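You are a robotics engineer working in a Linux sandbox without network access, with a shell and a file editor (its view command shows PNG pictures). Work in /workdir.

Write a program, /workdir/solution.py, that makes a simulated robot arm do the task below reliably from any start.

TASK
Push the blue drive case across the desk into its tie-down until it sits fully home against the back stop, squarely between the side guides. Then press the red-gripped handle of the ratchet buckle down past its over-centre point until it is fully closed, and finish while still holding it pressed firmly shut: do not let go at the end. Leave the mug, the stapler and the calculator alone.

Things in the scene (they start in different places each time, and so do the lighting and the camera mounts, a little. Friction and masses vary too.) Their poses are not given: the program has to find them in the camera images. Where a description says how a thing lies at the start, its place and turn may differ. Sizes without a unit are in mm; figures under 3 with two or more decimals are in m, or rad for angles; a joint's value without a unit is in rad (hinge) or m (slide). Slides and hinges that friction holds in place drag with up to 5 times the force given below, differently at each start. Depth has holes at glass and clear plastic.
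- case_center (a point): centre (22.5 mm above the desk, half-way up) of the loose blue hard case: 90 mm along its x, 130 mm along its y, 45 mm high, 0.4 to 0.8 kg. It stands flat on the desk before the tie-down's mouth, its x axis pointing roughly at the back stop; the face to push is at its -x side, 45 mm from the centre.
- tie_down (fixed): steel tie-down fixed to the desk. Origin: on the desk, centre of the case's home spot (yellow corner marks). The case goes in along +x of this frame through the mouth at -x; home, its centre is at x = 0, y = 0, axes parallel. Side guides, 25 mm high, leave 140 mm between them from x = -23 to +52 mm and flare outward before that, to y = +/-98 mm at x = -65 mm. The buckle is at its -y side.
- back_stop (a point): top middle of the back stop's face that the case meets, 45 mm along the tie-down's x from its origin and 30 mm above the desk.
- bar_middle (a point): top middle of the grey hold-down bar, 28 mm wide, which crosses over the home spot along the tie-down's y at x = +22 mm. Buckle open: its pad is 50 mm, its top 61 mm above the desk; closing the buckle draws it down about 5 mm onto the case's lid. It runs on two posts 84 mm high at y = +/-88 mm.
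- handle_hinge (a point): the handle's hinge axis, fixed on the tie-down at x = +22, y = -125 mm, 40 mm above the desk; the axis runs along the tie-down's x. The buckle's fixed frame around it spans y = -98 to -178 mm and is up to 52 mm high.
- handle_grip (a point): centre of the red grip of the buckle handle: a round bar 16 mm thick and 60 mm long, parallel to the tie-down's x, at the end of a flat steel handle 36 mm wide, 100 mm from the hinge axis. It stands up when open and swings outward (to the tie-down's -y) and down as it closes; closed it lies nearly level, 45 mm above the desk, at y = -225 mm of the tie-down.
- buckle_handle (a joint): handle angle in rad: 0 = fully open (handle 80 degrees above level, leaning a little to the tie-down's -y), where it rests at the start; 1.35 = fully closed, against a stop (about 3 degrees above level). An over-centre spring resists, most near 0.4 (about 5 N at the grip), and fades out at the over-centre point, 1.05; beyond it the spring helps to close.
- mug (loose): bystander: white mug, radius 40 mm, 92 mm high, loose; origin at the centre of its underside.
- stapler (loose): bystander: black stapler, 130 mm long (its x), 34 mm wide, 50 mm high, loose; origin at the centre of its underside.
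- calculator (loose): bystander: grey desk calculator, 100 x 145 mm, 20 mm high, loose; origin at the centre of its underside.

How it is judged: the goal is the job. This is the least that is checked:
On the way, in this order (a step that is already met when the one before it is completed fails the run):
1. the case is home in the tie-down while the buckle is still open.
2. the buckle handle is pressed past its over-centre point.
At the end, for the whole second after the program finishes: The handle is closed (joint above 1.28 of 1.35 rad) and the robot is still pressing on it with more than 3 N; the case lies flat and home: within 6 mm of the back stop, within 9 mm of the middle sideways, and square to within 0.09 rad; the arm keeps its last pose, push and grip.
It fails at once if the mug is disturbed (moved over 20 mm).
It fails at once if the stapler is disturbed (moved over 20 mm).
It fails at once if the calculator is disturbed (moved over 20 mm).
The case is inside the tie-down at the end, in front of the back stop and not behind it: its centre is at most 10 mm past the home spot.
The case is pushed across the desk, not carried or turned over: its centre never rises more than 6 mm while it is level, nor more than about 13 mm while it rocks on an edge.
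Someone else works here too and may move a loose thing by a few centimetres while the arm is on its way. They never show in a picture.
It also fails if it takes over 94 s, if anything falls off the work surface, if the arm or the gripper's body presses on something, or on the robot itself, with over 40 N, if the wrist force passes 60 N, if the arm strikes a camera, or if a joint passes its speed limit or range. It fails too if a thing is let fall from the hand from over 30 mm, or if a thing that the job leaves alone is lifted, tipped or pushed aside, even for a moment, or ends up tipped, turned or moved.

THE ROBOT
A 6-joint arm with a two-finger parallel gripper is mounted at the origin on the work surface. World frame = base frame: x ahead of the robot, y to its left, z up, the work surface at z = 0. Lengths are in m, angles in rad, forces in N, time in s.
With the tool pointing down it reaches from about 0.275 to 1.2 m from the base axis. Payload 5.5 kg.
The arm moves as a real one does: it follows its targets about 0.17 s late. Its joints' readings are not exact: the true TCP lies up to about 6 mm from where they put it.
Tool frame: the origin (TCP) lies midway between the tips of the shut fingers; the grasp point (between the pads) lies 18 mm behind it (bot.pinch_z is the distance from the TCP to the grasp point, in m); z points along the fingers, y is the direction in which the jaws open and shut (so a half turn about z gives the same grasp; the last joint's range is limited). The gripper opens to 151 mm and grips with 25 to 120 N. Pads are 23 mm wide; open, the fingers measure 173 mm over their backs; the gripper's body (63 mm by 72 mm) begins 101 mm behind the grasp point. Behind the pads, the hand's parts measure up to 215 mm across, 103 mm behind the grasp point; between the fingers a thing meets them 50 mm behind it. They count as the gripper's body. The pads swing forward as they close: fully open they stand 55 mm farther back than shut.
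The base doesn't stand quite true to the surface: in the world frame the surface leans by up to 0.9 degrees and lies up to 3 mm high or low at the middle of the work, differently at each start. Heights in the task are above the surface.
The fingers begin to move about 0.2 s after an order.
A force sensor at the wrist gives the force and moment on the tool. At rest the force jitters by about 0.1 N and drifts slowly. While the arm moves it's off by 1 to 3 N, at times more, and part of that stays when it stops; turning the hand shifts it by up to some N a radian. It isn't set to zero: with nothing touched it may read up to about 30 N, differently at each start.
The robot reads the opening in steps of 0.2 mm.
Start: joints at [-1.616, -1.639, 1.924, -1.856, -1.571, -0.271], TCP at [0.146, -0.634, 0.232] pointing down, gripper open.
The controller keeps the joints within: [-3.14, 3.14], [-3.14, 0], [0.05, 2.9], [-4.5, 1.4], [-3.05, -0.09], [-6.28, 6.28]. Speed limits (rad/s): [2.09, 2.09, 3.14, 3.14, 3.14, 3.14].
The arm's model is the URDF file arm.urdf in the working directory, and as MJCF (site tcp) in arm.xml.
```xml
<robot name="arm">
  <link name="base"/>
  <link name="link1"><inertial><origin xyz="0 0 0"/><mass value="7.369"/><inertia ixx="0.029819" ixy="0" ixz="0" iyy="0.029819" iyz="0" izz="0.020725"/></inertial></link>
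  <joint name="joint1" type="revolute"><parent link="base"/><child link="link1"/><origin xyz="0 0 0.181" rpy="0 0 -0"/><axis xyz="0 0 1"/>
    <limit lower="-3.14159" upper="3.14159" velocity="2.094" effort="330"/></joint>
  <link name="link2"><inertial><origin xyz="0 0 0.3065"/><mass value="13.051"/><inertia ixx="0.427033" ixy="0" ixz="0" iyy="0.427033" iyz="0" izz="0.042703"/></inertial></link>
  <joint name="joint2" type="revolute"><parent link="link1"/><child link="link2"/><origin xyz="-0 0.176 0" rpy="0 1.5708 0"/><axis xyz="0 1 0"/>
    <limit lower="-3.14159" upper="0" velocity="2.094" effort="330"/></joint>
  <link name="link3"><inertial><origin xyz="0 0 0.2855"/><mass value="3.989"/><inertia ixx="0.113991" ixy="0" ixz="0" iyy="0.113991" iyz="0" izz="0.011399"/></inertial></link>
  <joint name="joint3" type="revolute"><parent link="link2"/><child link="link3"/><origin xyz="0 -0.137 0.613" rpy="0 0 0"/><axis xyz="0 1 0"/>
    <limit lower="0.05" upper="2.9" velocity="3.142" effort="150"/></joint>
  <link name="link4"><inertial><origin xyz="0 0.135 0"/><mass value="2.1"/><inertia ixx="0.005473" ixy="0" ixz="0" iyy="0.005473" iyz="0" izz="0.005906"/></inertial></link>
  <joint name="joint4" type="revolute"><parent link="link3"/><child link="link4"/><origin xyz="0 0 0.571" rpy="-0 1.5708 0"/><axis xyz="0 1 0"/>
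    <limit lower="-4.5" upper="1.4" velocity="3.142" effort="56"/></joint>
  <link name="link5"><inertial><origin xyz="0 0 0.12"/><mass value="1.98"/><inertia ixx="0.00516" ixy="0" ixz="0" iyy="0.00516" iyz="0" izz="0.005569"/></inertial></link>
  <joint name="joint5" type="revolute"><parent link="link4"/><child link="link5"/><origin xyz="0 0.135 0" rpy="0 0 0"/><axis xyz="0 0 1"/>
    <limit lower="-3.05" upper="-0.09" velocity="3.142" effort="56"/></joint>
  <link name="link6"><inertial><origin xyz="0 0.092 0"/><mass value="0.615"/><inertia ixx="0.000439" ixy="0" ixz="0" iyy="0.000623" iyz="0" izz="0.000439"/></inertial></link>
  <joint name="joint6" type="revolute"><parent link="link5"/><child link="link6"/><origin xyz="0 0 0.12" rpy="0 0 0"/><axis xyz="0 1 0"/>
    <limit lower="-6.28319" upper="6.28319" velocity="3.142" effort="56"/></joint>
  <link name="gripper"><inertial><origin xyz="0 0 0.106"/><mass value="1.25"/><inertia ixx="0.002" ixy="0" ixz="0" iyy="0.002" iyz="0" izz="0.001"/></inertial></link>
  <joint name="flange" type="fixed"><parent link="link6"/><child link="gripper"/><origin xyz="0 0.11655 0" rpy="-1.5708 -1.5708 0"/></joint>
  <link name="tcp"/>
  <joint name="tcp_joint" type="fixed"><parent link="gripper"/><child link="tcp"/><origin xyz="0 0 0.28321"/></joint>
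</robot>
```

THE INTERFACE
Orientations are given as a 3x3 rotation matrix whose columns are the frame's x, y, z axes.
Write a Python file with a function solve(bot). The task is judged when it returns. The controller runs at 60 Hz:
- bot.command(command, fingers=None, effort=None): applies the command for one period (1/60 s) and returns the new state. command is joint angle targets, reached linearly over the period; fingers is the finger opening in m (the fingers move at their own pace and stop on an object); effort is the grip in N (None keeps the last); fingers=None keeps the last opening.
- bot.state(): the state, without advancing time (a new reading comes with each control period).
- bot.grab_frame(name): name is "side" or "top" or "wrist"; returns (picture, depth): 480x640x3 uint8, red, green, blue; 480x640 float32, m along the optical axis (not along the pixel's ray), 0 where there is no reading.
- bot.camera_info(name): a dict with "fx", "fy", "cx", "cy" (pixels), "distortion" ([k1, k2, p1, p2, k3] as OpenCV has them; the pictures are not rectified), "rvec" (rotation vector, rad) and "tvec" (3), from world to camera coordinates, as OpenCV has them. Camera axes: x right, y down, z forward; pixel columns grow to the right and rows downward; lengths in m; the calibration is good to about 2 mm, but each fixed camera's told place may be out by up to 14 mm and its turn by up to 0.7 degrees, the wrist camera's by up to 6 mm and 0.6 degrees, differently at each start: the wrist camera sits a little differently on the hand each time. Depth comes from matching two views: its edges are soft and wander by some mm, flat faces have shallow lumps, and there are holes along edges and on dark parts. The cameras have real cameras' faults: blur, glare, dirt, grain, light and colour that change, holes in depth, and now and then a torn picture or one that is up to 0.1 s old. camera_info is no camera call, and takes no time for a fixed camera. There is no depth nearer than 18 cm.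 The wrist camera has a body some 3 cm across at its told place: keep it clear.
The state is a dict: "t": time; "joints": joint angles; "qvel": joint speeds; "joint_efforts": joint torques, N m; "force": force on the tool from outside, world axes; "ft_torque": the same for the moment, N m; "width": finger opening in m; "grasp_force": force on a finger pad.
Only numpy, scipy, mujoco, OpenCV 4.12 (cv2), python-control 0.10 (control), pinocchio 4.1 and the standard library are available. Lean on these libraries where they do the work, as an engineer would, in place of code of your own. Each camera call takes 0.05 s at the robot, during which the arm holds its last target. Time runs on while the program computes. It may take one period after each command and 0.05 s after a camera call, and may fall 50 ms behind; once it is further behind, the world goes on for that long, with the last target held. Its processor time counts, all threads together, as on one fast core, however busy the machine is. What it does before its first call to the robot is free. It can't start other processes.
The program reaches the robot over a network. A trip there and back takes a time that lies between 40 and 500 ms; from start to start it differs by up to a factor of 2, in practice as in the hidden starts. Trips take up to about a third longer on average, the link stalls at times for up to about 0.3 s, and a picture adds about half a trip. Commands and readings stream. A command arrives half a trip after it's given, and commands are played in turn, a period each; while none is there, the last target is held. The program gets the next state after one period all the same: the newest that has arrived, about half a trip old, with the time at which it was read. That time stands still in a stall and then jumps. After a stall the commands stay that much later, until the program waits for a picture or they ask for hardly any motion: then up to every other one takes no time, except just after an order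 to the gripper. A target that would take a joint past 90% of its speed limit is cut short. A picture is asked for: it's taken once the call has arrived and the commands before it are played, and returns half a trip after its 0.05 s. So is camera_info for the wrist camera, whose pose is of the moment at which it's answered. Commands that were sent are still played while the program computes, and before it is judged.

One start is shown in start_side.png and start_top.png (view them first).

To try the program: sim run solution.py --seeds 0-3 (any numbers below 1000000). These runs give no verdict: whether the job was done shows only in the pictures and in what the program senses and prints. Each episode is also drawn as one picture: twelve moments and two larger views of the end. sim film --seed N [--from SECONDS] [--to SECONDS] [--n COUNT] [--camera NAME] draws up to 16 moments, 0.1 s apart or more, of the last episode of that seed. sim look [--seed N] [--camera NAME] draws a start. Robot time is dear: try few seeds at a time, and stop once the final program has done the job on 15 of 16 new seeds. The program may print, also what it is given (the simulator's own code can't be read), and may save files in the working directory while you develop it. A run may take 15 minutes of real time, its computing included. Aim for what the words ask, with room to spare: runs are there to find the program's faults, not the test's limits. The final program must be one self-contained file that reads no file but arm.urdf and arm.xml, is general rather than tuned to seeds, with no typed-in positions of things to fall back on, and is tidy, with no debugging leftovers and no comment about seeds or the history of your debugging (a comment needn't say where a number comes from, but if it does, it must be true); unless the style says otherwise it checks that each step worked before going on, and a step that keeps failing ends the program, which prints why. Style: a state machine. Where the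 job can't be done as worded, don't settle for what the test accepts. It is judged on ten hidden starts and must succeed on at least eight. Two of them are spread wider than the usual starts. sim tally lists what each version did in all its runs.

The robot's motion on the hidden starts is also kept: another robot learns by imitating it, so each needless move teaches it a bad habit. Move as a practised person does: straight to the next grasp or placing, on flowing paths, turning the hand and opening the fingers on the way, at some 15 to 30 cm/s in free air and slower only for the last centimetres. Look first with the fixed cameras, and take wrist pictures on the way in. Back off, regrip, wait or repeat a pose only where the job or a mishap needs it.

View /workdir/start_side.png

View /workdir/start_top.png

```bash
cd /workdir; ls -la; cat arm.xml; sim --help; nproc
```

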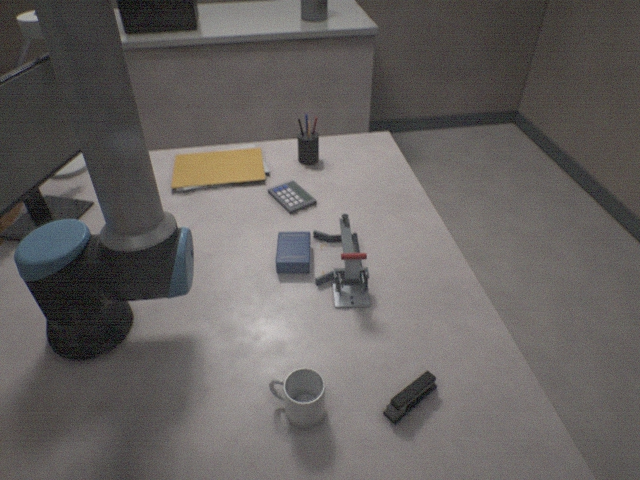

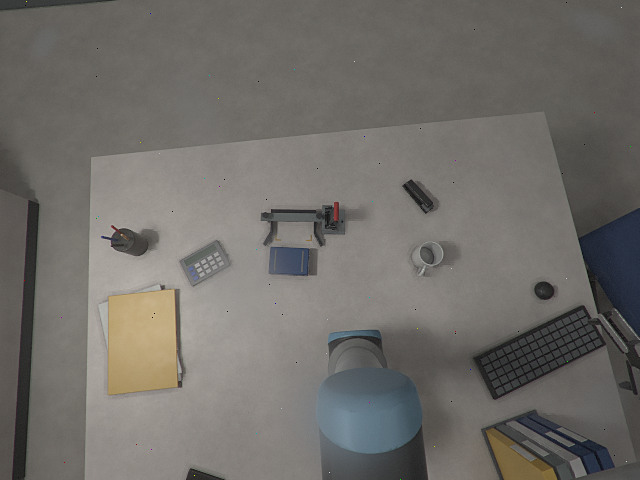

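```text
total 968
drwxr-xr-x  3 agent agent   4096 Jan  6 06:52 .
drwxr-xr-x 23 root  root    4096 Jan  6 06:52 ..
-rw-r--r--  1 agent agent   2863 Jan  1  1970 arm.urdf
-rw-r--r--  1 agent agent   1917 Jan  1  1970 arm.xml
drwxr-xr-x  2 agent agent   4096 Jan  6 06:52 pics
-rw-r--r--  1 agent agent 569200 Jan  1  1970 start_side.png
-rw-r--r--  1 agent agent 400684 Jan  1  1970 start_top.png
<mujoco model="arm">
  <compiler angle="radian" eulerseq="XYZ"/>
  <worldbody>
    <body name="link1" pos="0 0 0.181" euler="0 0 -0">
      <joint name="joint1" axis="0 0 1" range="-3.14159 3.14159" armature="7.42"/>
      <inertial pos="0 0 0" mass="7.369" fullinertia="0.029819 0.029819 0.020725 0 0 0"/>
      <body name="link2" pos="-0 0.176 0" euler="0 1.5708 0">
        <joint name="joint2" axis="0 1 0" range="-3.14159 0" armature="7.43"/>
        <inertial pos="0 0 0.3065" mass="13.051" fullinertia="0.427033 0.427033 0.042703 0 0 0"/>
        <body name="link3" pos="0 -0.137 0.613" euler="0 0 0">
          <joint name="joint3" axis="0 1 0" range="0.05 2.9" armature="2.79"/>
          <inertial pos="0 0 0.2855" mass="3.989" fullinertia="0.113991 0.113991 0.011399 0 0 0"/>
          <body name="link4" pos="0 0 0.571" euler="-0 1.5708 0">
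            <joint name="joint4" axis="0 1 0" range="-4.5 1.4" armature="0.85"/>
            <inertial pos="0 0.135 0" mass="2.1" fullinertia="0.005473 0.005473 0.005906 0 0 0"/>
            <body name="link5" pos="0 0.135 0" euler="0 0 0">
              <joint name="joint5" axis="0 0 1" range="-3.05 -0.09" armature="0.842"/>
              <inertial pos="0 0 0.12" mass="1.98" fullinertia="0.00516 0.00516 0.005569 0 0 0"/>
              <body name="link6" pos="0 0 0.12" euler="0 0 0">
                <joint name="joint6" axis="0 1 0" range="-6.28319 6.28319" armature="0.833"/>
                <inertial pos="0 0.092 0" mass="0.615" fullinertia="0.000439 0.000623 0.000439 0 0 0"/>
                <body name="gripper" pos="0 0.11655 0" euler="-1.5708 -1.5708 0">
                  <inertial pos="0 0 0.106" mass="1.25" diaginertia="0.002 0.002 0.001"/>
                  <site name="tcp" pos="0 0 0.28321"/>
                </body>
              </body>
            </body>
          </body>
        </body>
      </body>
    </body>
  </worldbody>
</mujoco>usage: sim [-h] {run,look,film,tally} ...

positional arguments:
  {run,look,film,tally}

options:
  -h, --help            show this help message and exit
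4
```

```bash
cd /workdir; sim run --help; sim look --help; sim film --help; sim tally; ls pics; python -c "import matplotlib; print(matplotlib.__version__)"; which python python3
```

```text
usage: sim run [-h] [--seeds SEEDS] [--film] program

positional arguments:
  program

options:
  -h, --help     show this help message and exit
  --seeds SEEDS
  --film
usage: sim look [-h] [--seed SEED] [--camera CAMERA]

options:
  -h, --help       show this help message and exit
  --seed SEED
  --camera CAMERA
usage: sim film [-h] [--seed SEED] [--from START] [--to STOP] [--n N]
                [--camera CAMERA]

options:
  -h, --help       show this help message and exit
  --seed SEED
  --from START
  --to STOP
  --n N
  --camera CAMERA
no runs yet
3.11.2
/bin/python
/bin/python3
```

```bash
cd /workdir; mkdir -p data; cat > cap.py <<'E'
import numpy as np, pickle, glob, time
def solve(bot):
    n=len(glob.glob('/workdir/data/s*.pkl'))
    d={'state':bot.state()}
    print(d['state'], bot.pinch_z)
    for c in ('top','side','wrist'):
        d[c]=(bot.grab_frame(c),bot.camera_info(c)); print(c,bot.state()['t'],d[c][1])
    d['top2']=(bot.grab_frame('top'),d['top'][1])
    h=int(abs(d['top'][1]['tvec'][0])*1e6)
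    pickle.dump(d,open('data/c_%d.pkl'%h,'wb')); print('saved',h)
E
sim run cap.py --seeds 0-5; ls data pics; sim look --seed 1 --camera wrist
```

```text
seed 0: ran (2.43 s)
  peaks (forces smoothed over 0.04 s; joint_speed as a share of its limit): {'wrist_N': 0.08, 'joint_speed': 0.0}
  printed:
    {'t': 0.0, 'joints': array([-1.61600261, -1.63870128,  1.92420501, -1.85629892, -1.57080118,
           -0.27100727]), 'qvel': array([ 0.00123973, -0.00051365, -0.00216553, -0.00123391, -0.00202755,
           -0.00022024]), 'joint_efforts': array([-2.39543797e-01, -4.00125126e+01, -4.72161463e+01, -4.54392065e+00,
           -1.28927832e-02,  2.66829738e-03]), 'force': array([  5.8580378 ,  11.24635778, -18.83683272]), 'ft_torque': array([ 0.3909262 , -0.02239306,  0.10940384]), 'grasp_force': 0.0, 'width': 0.15088} 0.018
    top 0.1833 {'fx': 366.35, 'fy': 366.46, 'cx': 321.98, 'cy': 233.03, 'distortion': array([-0.0326 ,  0.03686, -0.00016, -0.00024, -0.01284]), 'rvec': array([ 2.07481519, -2.14317469,  0.20997033]), 'tvec': array([0.06928397, 0.57982174, 1.13263373])}
    side 0.4167 {'fx': 463.1133333333333, 'fy': 462.9133333333333, 'cx': 319.70666666666665, 'cy': 245.05999999999997, 'distortion': array([-7.390e-03, -5.318e-02, -5.800e-04,  2.000e-05,  3.621e-02]), 'rvec': array([ 2.24718352, -0.20217669,  0.09402038]), 'tvec': array([-0.54688968,  0.17832054,  1.08541896])}
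    wrist 0.8 {'fx': 462.7, 'fy': 462.66, 'cx': 318.3, 'cy': 241.79, 'distortion': array([ 0.009  , -0.05679,  0.00047, -0.00112,  0.03785]), 'rvec': array([-0.34595186,  3.03991369,  0.52316773]), 'tvec': array([0.00334544, 0.54451699, 0.67567835])}
    saved 69283
seed 1: ran (2.28 s)
  peaks (forces smoothed over 0.04 s; joint_speed as a share of its limit): {'wrist_N': 0.04, 'joint_speed': 0.0}
  printed:
    {'t': 0.0, 'joints': array([-1.61599944, -1.63869828,  1.92420041, -1.85630225, -1.57080029,
           -0.27099855]), 'qvel': array([-0.00045995,  0.00045541, -0.00139735, -0.00038613,  0.00236652,
            0.00175984]), 'joint_efforts': array([ 5.70469862e-01, -4.08213394e+01, -4.70560361e+01, -4.51227965e+00,
            3.08574055e-02,  6.05924723e-03]), 'force': array([  1.6712351 , -10.73060077,  -4.85757812]), 'ft_torque': array([ 0.03631705, -0.00652048,  0.04400223]), 'grasp_force': 0.0, 'width': 0.15088} 0.018
    top 0.15 {'fx': 366.35, 'fy': 366.46, 'cx': 321.98, 'cy': 233.03, 'distortion': array([-0.0326 ,  0.03686, -0.00016, -0.00024, -0.01284]), 'rvec': array([ 2.066414  , -2.15375827,  0.20480406]), 'tvec': array([0.0996131 , 0.56516933, 1.15161815])}
    side 0.3833 {'fx': 463.1133333333333, 'fy': 462.9133333333333, 'cx': 319.70666666666665, 'cy': 245.05999999999997, 'distortion': array([-7.390e-03, -5.318e-02, -5.800e-04,  2.000e-05,  3.621e-02]), 'rvec': array([ 2.26884001, -0.25203706,  0.06554558]), 'tvec': array([-0.54125901,  0.20379369,  1.08914828])}
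    wrist 0.7167 {'fx': 462.7, 'fy': 462.66, 'cx': 318.3, 'cy': 241.79, 'distortion': array([ 0.009  , -0.05679,  0.00047, -0.00112,  0.03785]), 'rvec': array([-0.34595152,  3.03991253,  0.52316782]), 'tvec': array([0.00334774, 0.54451694, 0.67567884])}
    saved 99613
seed 2: ran (2.3 s)
  peaks (forces smoothed over 0.04 s; joint_speed as a share of its limit): {'wrist_N': 0.04, 'joint_speed': 0.0}
  printed:
    {'t': 0.0, 'joints': array([-1.61599502, -1.63869819,  1.92420261, -1.85629961, -1.57080389,
           -0.27099577]), 'qvel': array([-0.00059718, -0.00099336,  0.00114418,  0.00074353,  0.00123529,
           -0.00168371]), 'joint_efforts': array([-4.29482575e-01, -3.98449918e+01, -4.72505677e+01, -4.55070412e+00,
           -2.12594392e-02, -4.68648105e-03]), 'force': array([ -0.4381047 ,  -4.08152874, -16.16768772]), 'ft_torque': array([ 0.0647861 , -0.24706922,  0.06227368]), 'grasp_force': 0.0, 'width': 0.15088} 0.018
    top 0.1667 {'fx': 366.35, 'fy': 366.46, 'cx': 321.98, 'cy': 233.03, 'distortion': array([-0.0326 ,  0.03686, -0.00016, -0.00024, -0.01284]), 'rvec': array([ 1.99109847, -2.21745677,  0.23075721]), 'tvec': array([0.11618742, 0.57750181, 1.1549382 ])}
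    side 0.3833 {'fx': 463.1133333333333, 'fy': 462.9133333333333, 'cx': 319.70666666666665, 'cy': 245.05999999999997, 'distortion': array([-7.390e-03, -5.318e-02, -5.800e-04,  2.000e-05,  3.621e-02]), 'rvec': array([ 2.2777686 , -0.21723646,  0.11973383]), 'tvec': array([-0.56597174,  0.18217308,  1.08409883])}
    wrist 0.7167 {'fx': 462.7, 'fy': 462.66, 'cx': 318.3, 'cy': 241.79, 'distortion': array([ 0.009  , -0.05679,  0.00047, -0.00112,  0.03785]), 'rvec': array([-0.34595173,  3.03991255,  0.52316807]), 'tvec': array([0.00334089, 0.54451261, 0.67568343])}
    saved 116187
seed 3: ran (2.28 s)
  peaks (forces smoothed over 0.04 s; joint_speed as a share of its limit): {'wrist_N': 0.03, 'joint_speed': 0.0}
  printed:
    {'t': 0.0, 'joints': array([-1.61599824, -1.63869873,  1.92419929, -1.85629974, -1.57079591,
           -0.27100013]), 'qvel': array([-0.00113185,  0.00090486,  0.00023692,  0.00061547, -0.00073554,
           -0.00093702]), 'joint_efforts': array([-7.54979200e-01, -4.03116182e+01, -4.71607379e+01, -4.52583138e+00,
           -5.73565264e-02, -7.63449702e-04]), 'force': array([ 5.31111599e+00, -4.79724730e-03,  5.28333008e-01]), 'ft_torque': array([-0.01333648, -0.0667289 ,  0.05035231]), 'grasp_force': 0.0, 'width': 0.15088} 0.018
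    top 0.1583 {'fx': 366.35, 'fy': 366.46, 'cx': 321.98, 'cy': 233.03, 'distortion': array([-0.0326 ,  0.03686, -0.00016, -0.00024, -0.01284]), 'rvec': array([ 2.13941575, -2.09105297,  0.19868258]), 'tvec': array([0.05983205, 0.55870223, 1.16116154])}
    side 0.375 {'fx': 463.1133333333333, 'fy': 462.9133333333333, 'cx': 319.70666666666665, 'cy': 245.05999999999997, 'distortion': array([-7.390e-03, -5.318e-02, -5.800e-04,  2.000e-05,  3.621e-02]), 'rvec': array([ 2.26554501, -0.20799723,  0.13186503]), 'tvec': array([-0.54149619,  0.17248631,  1.0512374 ])}
    wrist 0.7083 {'fx': 462.7, 'fy': 462.66, 'cx': 318.3, 'cy': 241.79, 'distortion': array([ 0.009  , -0.05679,  0.00047, -0.00112,  0.03785]), 'rvec': array([-0.3459518 ,  3.03991249,  0.52316787]), 'tvec': array([0.00334281, 0.54451668, 0.67567802])}
    saved 59832
seed 4: ran (2.27 s)
  peaks (forces smoothed over 0.04 s; joint_speed as a share of its limit): {'wrist_N': 0.03, 'joint_speed': 0.0}
  printed:
    {'t': 0.0, 'joints': array([-1.61599873, -1.63869813,  1.92420165, -1.8562971 , -1.57079958,
           -0.27100014]), 'qvel': array([-0.00027054,  0.00048368, -0.0005634 , -0.00124462, -0.00094787,
            0.00043166]), 'joint_efforts': array([ 4.75400443e-01, -4.09717873e+01, -4.70360693e+01, -4.50567410e+00,
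            7.00490825e-03, -3.51583921e-03]), 'force': array([-13.23694975,  -1.12217446,  -3.99532045]), 'ft_torque': array([-0.06355937,  0.36364838,  0.12675074]), 'grasp_force': 0.0, 'width': 0.15088} 0.018
    top 0.1667 {'fx': 366.35, 'fy': 366.46, 'cx': 321.98, 'cy': 233.03, 'distortion': array([-0.0326 ,  0.03686, -0.00016, -0.00024, -0.01284]), 'rvec': array([ 2.19585406, -2.02130116,  0.21485314]), 'tvec': array([0.02587801, 0.57606209, 1.15139541])}
    side 0.3583 {'fx': 463.1133333333333, 'fy': 462.9133333333333, 'cx': 319.70666666666665, 'cy': 245.05999999999997, 'distortion': array([-7.390e-03, -5.318e-02, -5.800e-04,  2.000e-05,  3.621e-02]), 'rvec': array([ 2.27398347, -0.15788042,  0.05553466]), 'tvec': array([-0.52654881,  0.16900033,  1.14169276])}
    wrist 0.7 {'fx': 462.7, 'fy': 462.66, 'cx': 318.3, 'cy': 241.79, 'distortion': array([ 0.009  , -0.05679,  0.00047, -0.00112,  0.03785]), 'rvec': array([-0.34595139,  3.03991253,  0.52316784]), 'tvec': array([0.00335169, 0.54451782, 0.67567856])}
    saved 25878
seed 5: ran (2.08 s)
  peaks (forces smoothed over 0.04 s; joint_speed as a share of its limit): {'wrist_N': 0.04, 'joint_speed': 0.0}
  printed:
    {'t': 0.0, 'joints': array([-1.615998  , -1.6387016 ,  1.92420091, -1.85630478, -1.57079901,
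           -0.27100435]), 'qvel': array([ 0.00056294,  0.00215825, -0.00141765, -0.0011804 ,  0.00034783,
           -0.0002204 ]), 'joint_efforts': array([-3.86066468e-01, -3.96649920e+01, -4.72952723e+01, -4.55266797e+00,
           -1.91839398e-02,  3.01025001e-03]), 'force': array([  2.56821265, -13.22602917,  -2.58801768]), 'ft_torque': array([-0.90407602, -0.09251832, -0.43624339]), 'grasp_force': 0.0, 'width': 0.15088} 0.018
    top 0.1417 {'fx': 366.35, 'fy': 366.46, 'cx': 321.98, 'cy': 233.03, 'distortion': array([-0.0326 ,  0.03686, -0.00016, -0.00024, -0.01284]), 'rvec': array([ 1.98741461, -2.22983157,  0.21227474]), 'tvec': array([0.11768092, 0.55679561, 1.13851378])}
    side 0.3167 {'fx': 463.1133333333333, 'fy': 462.9133333333333, 'cx': 319.70666666666665, 'cy': 245.05999999999997, 'distortion': array([-7.390e-03, -5.318e-02, -5.800e-04,  2.000e-05,  3.621e-02]), 'rvec': array([ 2.23524899, -0.24442025,  0.08654322]), 'tvec': array([-0.52747938,  0.21921989,  1.08925499])}
    wrist 0.5583 {'fx': 462.7, 'fy': 462.66, 'cx': 318.3, 'cy': 241.79, 'distortion': array([ 0.009  , -0.05679,  0.00047, -0.00112,  0.03785]), 'rvec': array([-0.34595152,  3.03991258,  0.52316778]), 'tvec': array([0.00333839, 0.54451278, 0.67568275])}
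    saved 117680
6 run
data:
c_116187.pkl
c_117680.pkl
c_25878.pkl
c_59832.pkl
c_69283.pkl
c_99613.pkl

pics:
picture: /workdir/pics/look_1.png
```

```bash
cd /workdir; i=0; for h in 69283 99613 116187 59832 25878 117680; do mv data/c_$h.pkl data/s$i.pkl; i=$((i+1)); done
cat > viz.py <<'E'
import numpy as np, pickle, cv2
def cloud(depth,info):
    K=np.array([[info['fx'],0,info['cx']],[0,info['fy'],info['cy']],[0,0,1]])
    u,v=np.meshgrid(np.arange(640.),np.arange(480.))
    n=cv2.undistortPoints(np.stack([u,v],-1).reshape(-1,1,2),K,info['distortion']).reshape(480,640,2)
    pc=np.dstack([n*depth[...,None],depth])
    R=cv2.Rodrigues(info['rvec'])[0]
    return (pc-info['tvec'])@R
if __name__=='__main__':
    rows=[]
    for s in range(6):
        d=pickle.load(open(f'data/s{s}.pkl','rb'))
        row=[]
        for c,(x0,y0,w,h) in (('top',(200,150,200,160)),('side',(220,170,200,160))):
            (im,dp),info=d[c]
            R=cv2.Rodrigues(info['rvec'])[0]; print(s,c,-R.T@info['tvec'])
            P=cloud(dp,info)
            hz=cv2.applyColorMap(np.clip((P[...,2]+.02)/.18*255,0,255).astype(np.uint8),cv2.COLORMAP_TURBO); hz[dp==0]=0
            for a in (im[...,::-1],hz): row.append(cv2.resize(a[y0:y0+h,x0:x0+w],None,fx=2.2,fy=2.2,interpolation=cv2.INTER_NEAREST))
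        rows.append(np.hstack(row))
    cv2.imwrite('a.png',np.vstack(rows[:3]));cv2.imwrite('b.png',np.vstack(rows[3:]))
    info=d['wrist'][1];R=cv2.Rodrigues(info['rvec'])[0]
    import mujoco
    m=mujoco.MjModel.from_xml_path('arm.xml');dd=mujoco.MjData(m);dd.qpos[:]=d['state']['joints'];mujoco.mj_forward(m,dd)
    Rt=dd.site_xmat[0].reshape(3,3);p=dd.site_xpos[0];print(Rt,p); print(Rt.T@(-R.T@info['tvec']-p),Rt.T@R.T)
E
python viz.py
```

View /workdir/a.png

View /workdir/b.png

View /workdir/pics/look_1.png

```text
0 top [0.33735691 0.04512482 1.22800926]
0 side [ 0.40979209 -0.81461365  0.82310139]
1 top [0.32506358 0.06999071 1.24297968]
1 side [ 0.41985907 -0.79351976  0.84544776]
2 top [0.32477339 0.06905149 1.25325347]
2 side [ 0.40558775 -0.79431593  0.85635395]
3 top [0.32156054 0.06039908 1.24778802]
3 side [ 0.37662309 -0.77976151  0.82352702]
4 top [0.32328813 0.05799435 1.24513053]
4 side [ 0.43223316 -0.82183038  0.86431849]
5 top [0.32408445 0.06235289 1.22929457]
5 side [ 0.38823082 -0.80922307  0.84095371]
[[ 2.23892309e-01 -9.74613890e-01 -6.34673970e-06]
 [-9.74613890e-01 -2.23892309e-01 -2.50040096e-06]
 [ 1.01593930e-06  6.74544121e-06 -1.00000000e+00]] [ 0.14552024 -0.63351789  0.2320111 ]
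[ 0.08901077 -0.00355696 -0.22282881] [[ 7.05644607e-04 -9.42493067e-01 -3.34224955e-01]
 [ 9.99999506e-01  8.98901240e-04 -4.23558821e-04]
 [ 6.99636479e-04 -3.34224491e-01  9.42493236e-01]]
```

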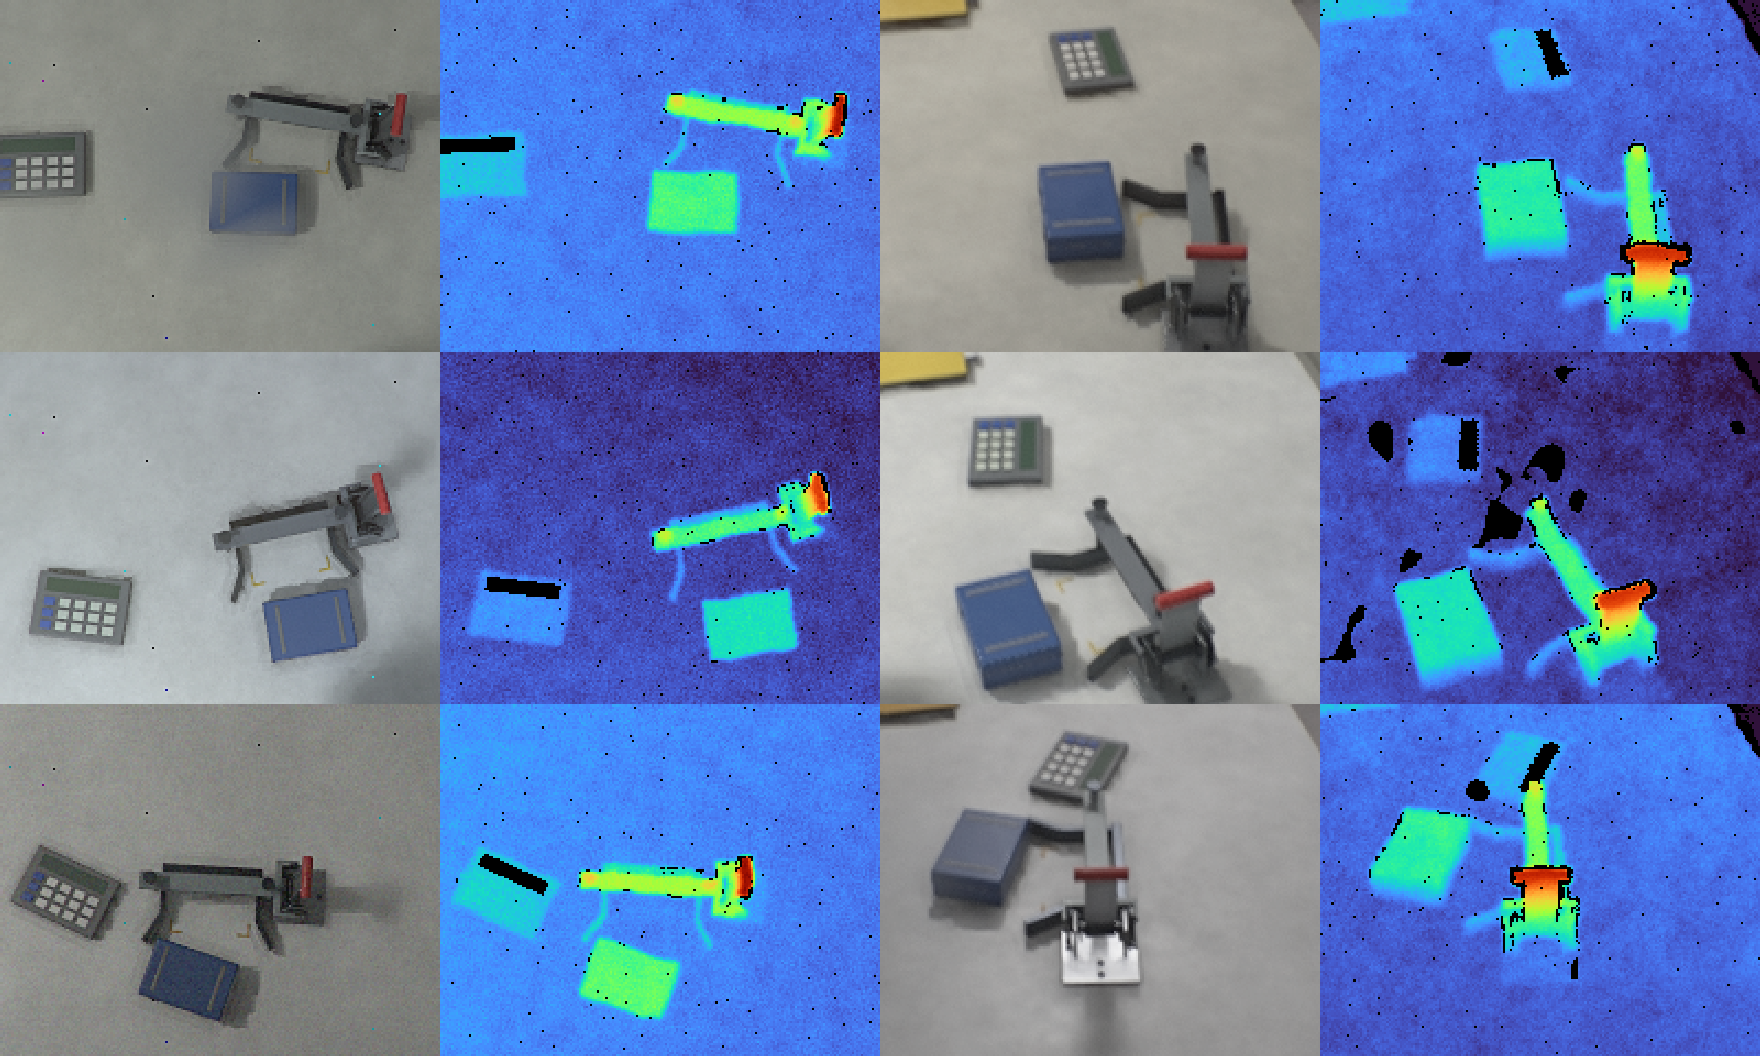

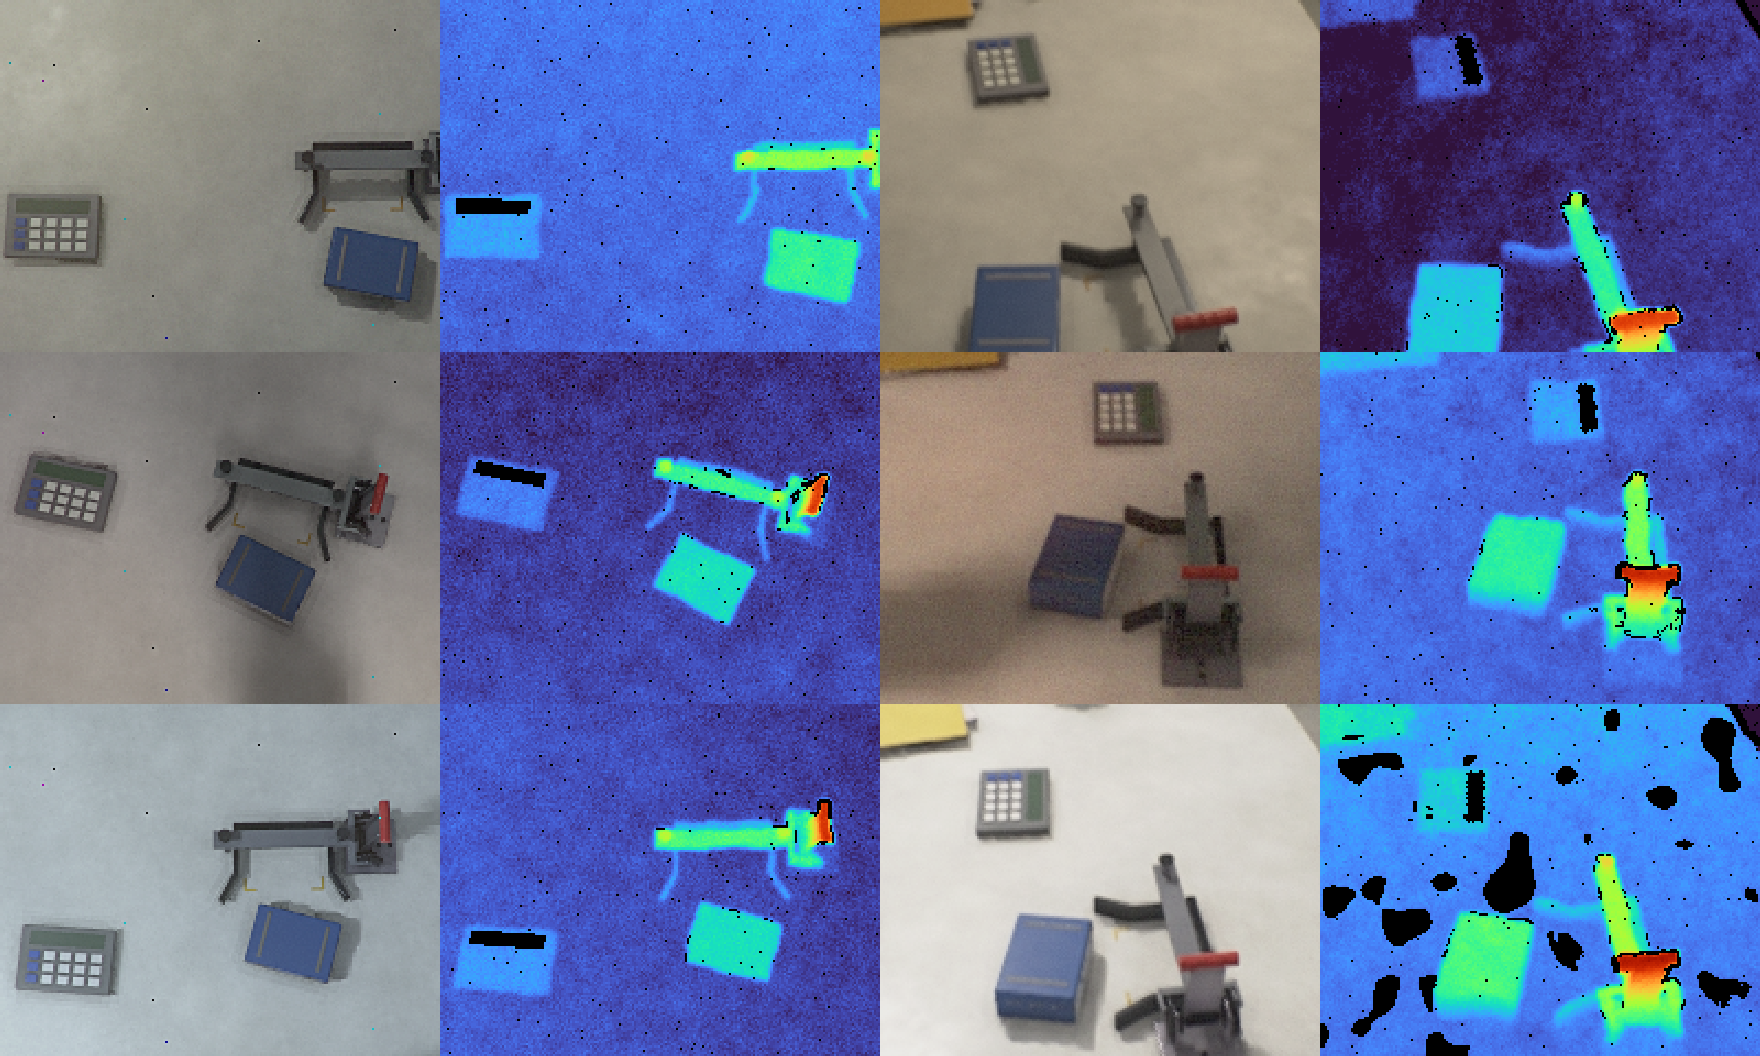

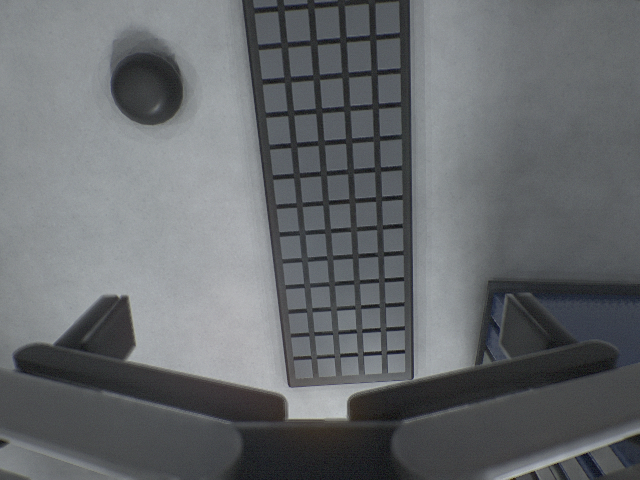

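```bash
cd /workdir; cat > p0.py <<'E'
import numpy as np, cv2, pickle
from viz import cloud
def desk(P,ok):
    Q=P[::4,::4][ok[::4,::4]]; Q=Q[(abs(Q[:,2])<.04)]
    A=np.c_[Q[:,:2],np.ones(len(Q))]; k=np.ones(len(Q),bool)
    for t in (.015,.008,.005,.004):
        c=np.linalg.lstsq(A[k],Q[k,2],rcond=None)[0]; k=abs(A@c-Q[:,2])<t
    return c
def rough(im,dp,info):
    P=cloud(dp,info); c=desk(P,dp>0); h=P[...,2]-P[...,:2]@c[:2]-c[2]; h[dp==0]=-1
    f=cv2.GaussianBlur(im,(3,3),0).astype(float); r,g,b=f.transpose(2,0,1)
    def big(m):
        n,l,s,_=cv2.connectedComponentsWithStats(m.astype(np.uint8)); return l==1+s[1:,4].argmax()
    m=big((b>1.25*r)&(abs(h-.045)<.012))
    (cx,cy),(w,hh),a=cv2.minAreaRect((P[m][:,:2]*1000).astype(np.float32)); a=np.radians(a)+(0 if w<hh else np.pi/2); a=(a+np.pi/2)%np.pi-np.pi/2
    case=np.array([cx/1e3,cy/1e3,a])
    G=P[big((r>1.5*g)&(abs(h-.14)<.02))].mean(0)
    d=np.linalg.norm(P[...,:2]-G[:2],axis=2)
    B=P[(abs(h-.061)<.008)&(d>.08)&(d<.26)&big((h>.052)&(d<.27)&(d>.07)&(np.linalg.norm(P[...,:2]-case[:2],axis=2)<.25))][:,:2]
    u=np.linalg.svd(B-B.mean(0),full_matrices=False)[2][0]; u*=np.sign(u@(B.mean(0)-G[:2])); ex=np.array([u[1],-u[0]])
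    o=ex*(B.mean(0)@ex-.022)+u*(G[:2]@u+.1424)
    return case,np.r_[o,np.arctan2(ex[1],ex[0])],c,(w,hh)
def rel(a,b):
    c,s=np.cos(a[2]),np.sin(a[2]); d=b-a; return np.array([c*d[0]+s*d[1],-s*d[0]+c*d[1],d[2]])
if __name__=='__main__':
  for s in range(6):
    d=pickle.load(open(f'data/s{s}.pkl','rb')); (im,dp),info=d['top']
    case,tie,c,sz=rough(im,dp,info); r=rel(tie,case)
    co,si=np.cos(r[2]),np.sin(r[2])
    print(s,case.round(3),tie.round(3),c.round(4),np.round(sz),'rel',r.round(3),[(r[:2]+[co*.045-si*y,si*.045+co*y]).round(3) for y in(.065,-.065)])
E
python p0.py
cat > ex1.py <<'E'
import numpy as np, cv2, pickle, mujoco
from scipy.spatial.transform import Rotation as Ro
E
sed -n '/^def cloud/,/^if __name/p' viz.py | head -n -1 >> ex1.py; sed -n '/^def desk/,/^if __name/p' p0.py | head -n -1 >> ex1.py
cat >> ex1.py <<'E'
m=mujoco.MjModel.from_xml_path('arm.xml');D=mujoco.MjData(m)
def fk(q):
    D.qpos[:]=q;mujoco.mj_kinematics(m,D);mujoco.mj_comPos(m,D);return D.site_xpos[0].copy(),D.site_xmat[0].reshape(3,3).copy()
def ik(p,R,q):
    q=q.copy();J=np.zeros((6,6))
    for _ in range(20):
        a,B=fk(q);e=np.r_[p-a,Ro.from_matrix(R@B.T).as_rotvec()]
        if abs(e).max()<1e-6:break
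        mujoco.mj_jacSite(m,D,J[:3],J[3:],0);s=np.linalg.solve(J,e);q+=s*min(1,.4/abs(s).max())
    return q
def ori(yaw,tilt=0): return Ro.from_euler('ZYX',[yaw,-tilt,np.pi]).as_matrix()
def at(f,x,y,z): c,s=np.cos(f[2]),np.sin(f[2]); return np.array([f[0]+c*x-s*y,f[1]+s*x+c*y,z])
def solve(bot):
    (im,dp),info=bot.grab_frame('top'),bot.camera_info('top')
    case,tie,c,sz=rough(im,dp,info)
    q=bot.state()['joints'].copy(); out={'case':case,'tie':tie,'pics':[],'log':[]}
    def cmd(qq,f=None):
        s=bot.command(qq,f); out['log'].append((qq.copy(),s)); return s
    def go(p,R,T,f=None):
        nonlocal q
        q1=ik(p,R,q)
        for t in np.linspace(0,1,int(T*60)): cmd(q+(q1-q)*(3*t*t-2*t**3),f)
        q=q1
        for _ in range(25): cmd(q)
    def pic(): out['pics'].append((bot.grab_frame('wrist'),bot.camera_info('wrist'),bot.state(),bot.grab_frame('side')[0]))
    go(at(tie,-.15,0,.2),ori(tie[2],.35),3,.08); pic(); print(q)
    go(at(case,-.085,0,.10),ori(case[2],.35),1); pic()
    go(at(case,-.085,0,.02),ori(case[2],0),1.3); pic()
    go(at(case,-.085,0,.03),ori(case[2],0),.8,0); pic()
    # stiffness against the desk
    p=at(case,-.085,0,.014); go(p,ori(case[2]),.6); f0=bot.state()['force']
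    for i in range(900):
        p[2]-=.003/60; q=ik(p,ori(case[2]),q); s=cmd(q)
        if s['force'][2]-f0[2]>12: break
    for _ in range(60): cmd(q)
    p[2]+=.03; go(p,ori(case[2]),.6)
    go(at(tie,-.12,-.05,.2),ori(tie[2]),1.2); go(at(tie,-.02,-.1,.2),ori(tie[2]),.8);pic()
    pickle.dump(out,open('data/ex1.pkl','wb'))
E
sim run ex1.py --seeds 0
```

```text
0 [ 0.561  0.075 -0.06 ] [ 0.664  0.011 -0.189] [-0.0037  0.0103  0.008 ] [126.  87.] rel [-0.113  0.043  0.129] [array([-0.077,  0.113]), array([-0.06 , -0.016])]
1 [0.437 0.021 0.126] [0.56  0.052 0.178] [-0.0163  0.0096  0.0008] [ 90. 130.] rel [-0.127 -0.008 -0.052] [array([-0.079,  0.054]), array([-0.086, -0.076])]
2 [ 0.465  0.189 -0.431] [ 0.58   0.146 -0.162] [0.0066 0.0129 0.0048] [129.  89.] rel [-0.121  0.023 -0.269] [array([-0.06 ,  0.074]), array([-0.095, -0.051])]
3 [ 0.441 -0.083 -0.154] [ 0.574 -0.071  0.056] [ 0.0119 -0.0033 -0.0028] [129.  90.] rel [-0.134 -0.005 -0.21 ] [array([-0.076,  0.049]), array([-0.103, -0.078])]
4 [ 0.513  0.076 -0.379] [ 0.636  0.067 -0.178] [-0.0135 -0.0016 -0.0009] [124.  89.] rel [-0.122 -0.013 -0.201] [array([-0.065,  0.041]), array([-0.091, -0.086])]
5 [ 0.486  0.027 -0.373] [ 0.62   0.026 -0.086] [-0.0016  0.0134 -0.0063] [129.  91.] rel [-0.133 -0.011 -0.287] [array([-0.071,  0.039]), array([-0.108, -0.086])]
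seed 0: ran (21.34 s, 0.05 s of it while the program computed)
  peaks (forces smoothed over 0.04 s; joint_speed as a share of its limit): {'wrist_N': 53.56, 'joint_speed': 0.32}
  printed:
    [-0.29698325 -2.10101964  2.41296182 -2.23087912 -1.53393767 -0.10117937]
seed 0 drawn, picture: /workdir/pics/film_7_0.png
1 run
```

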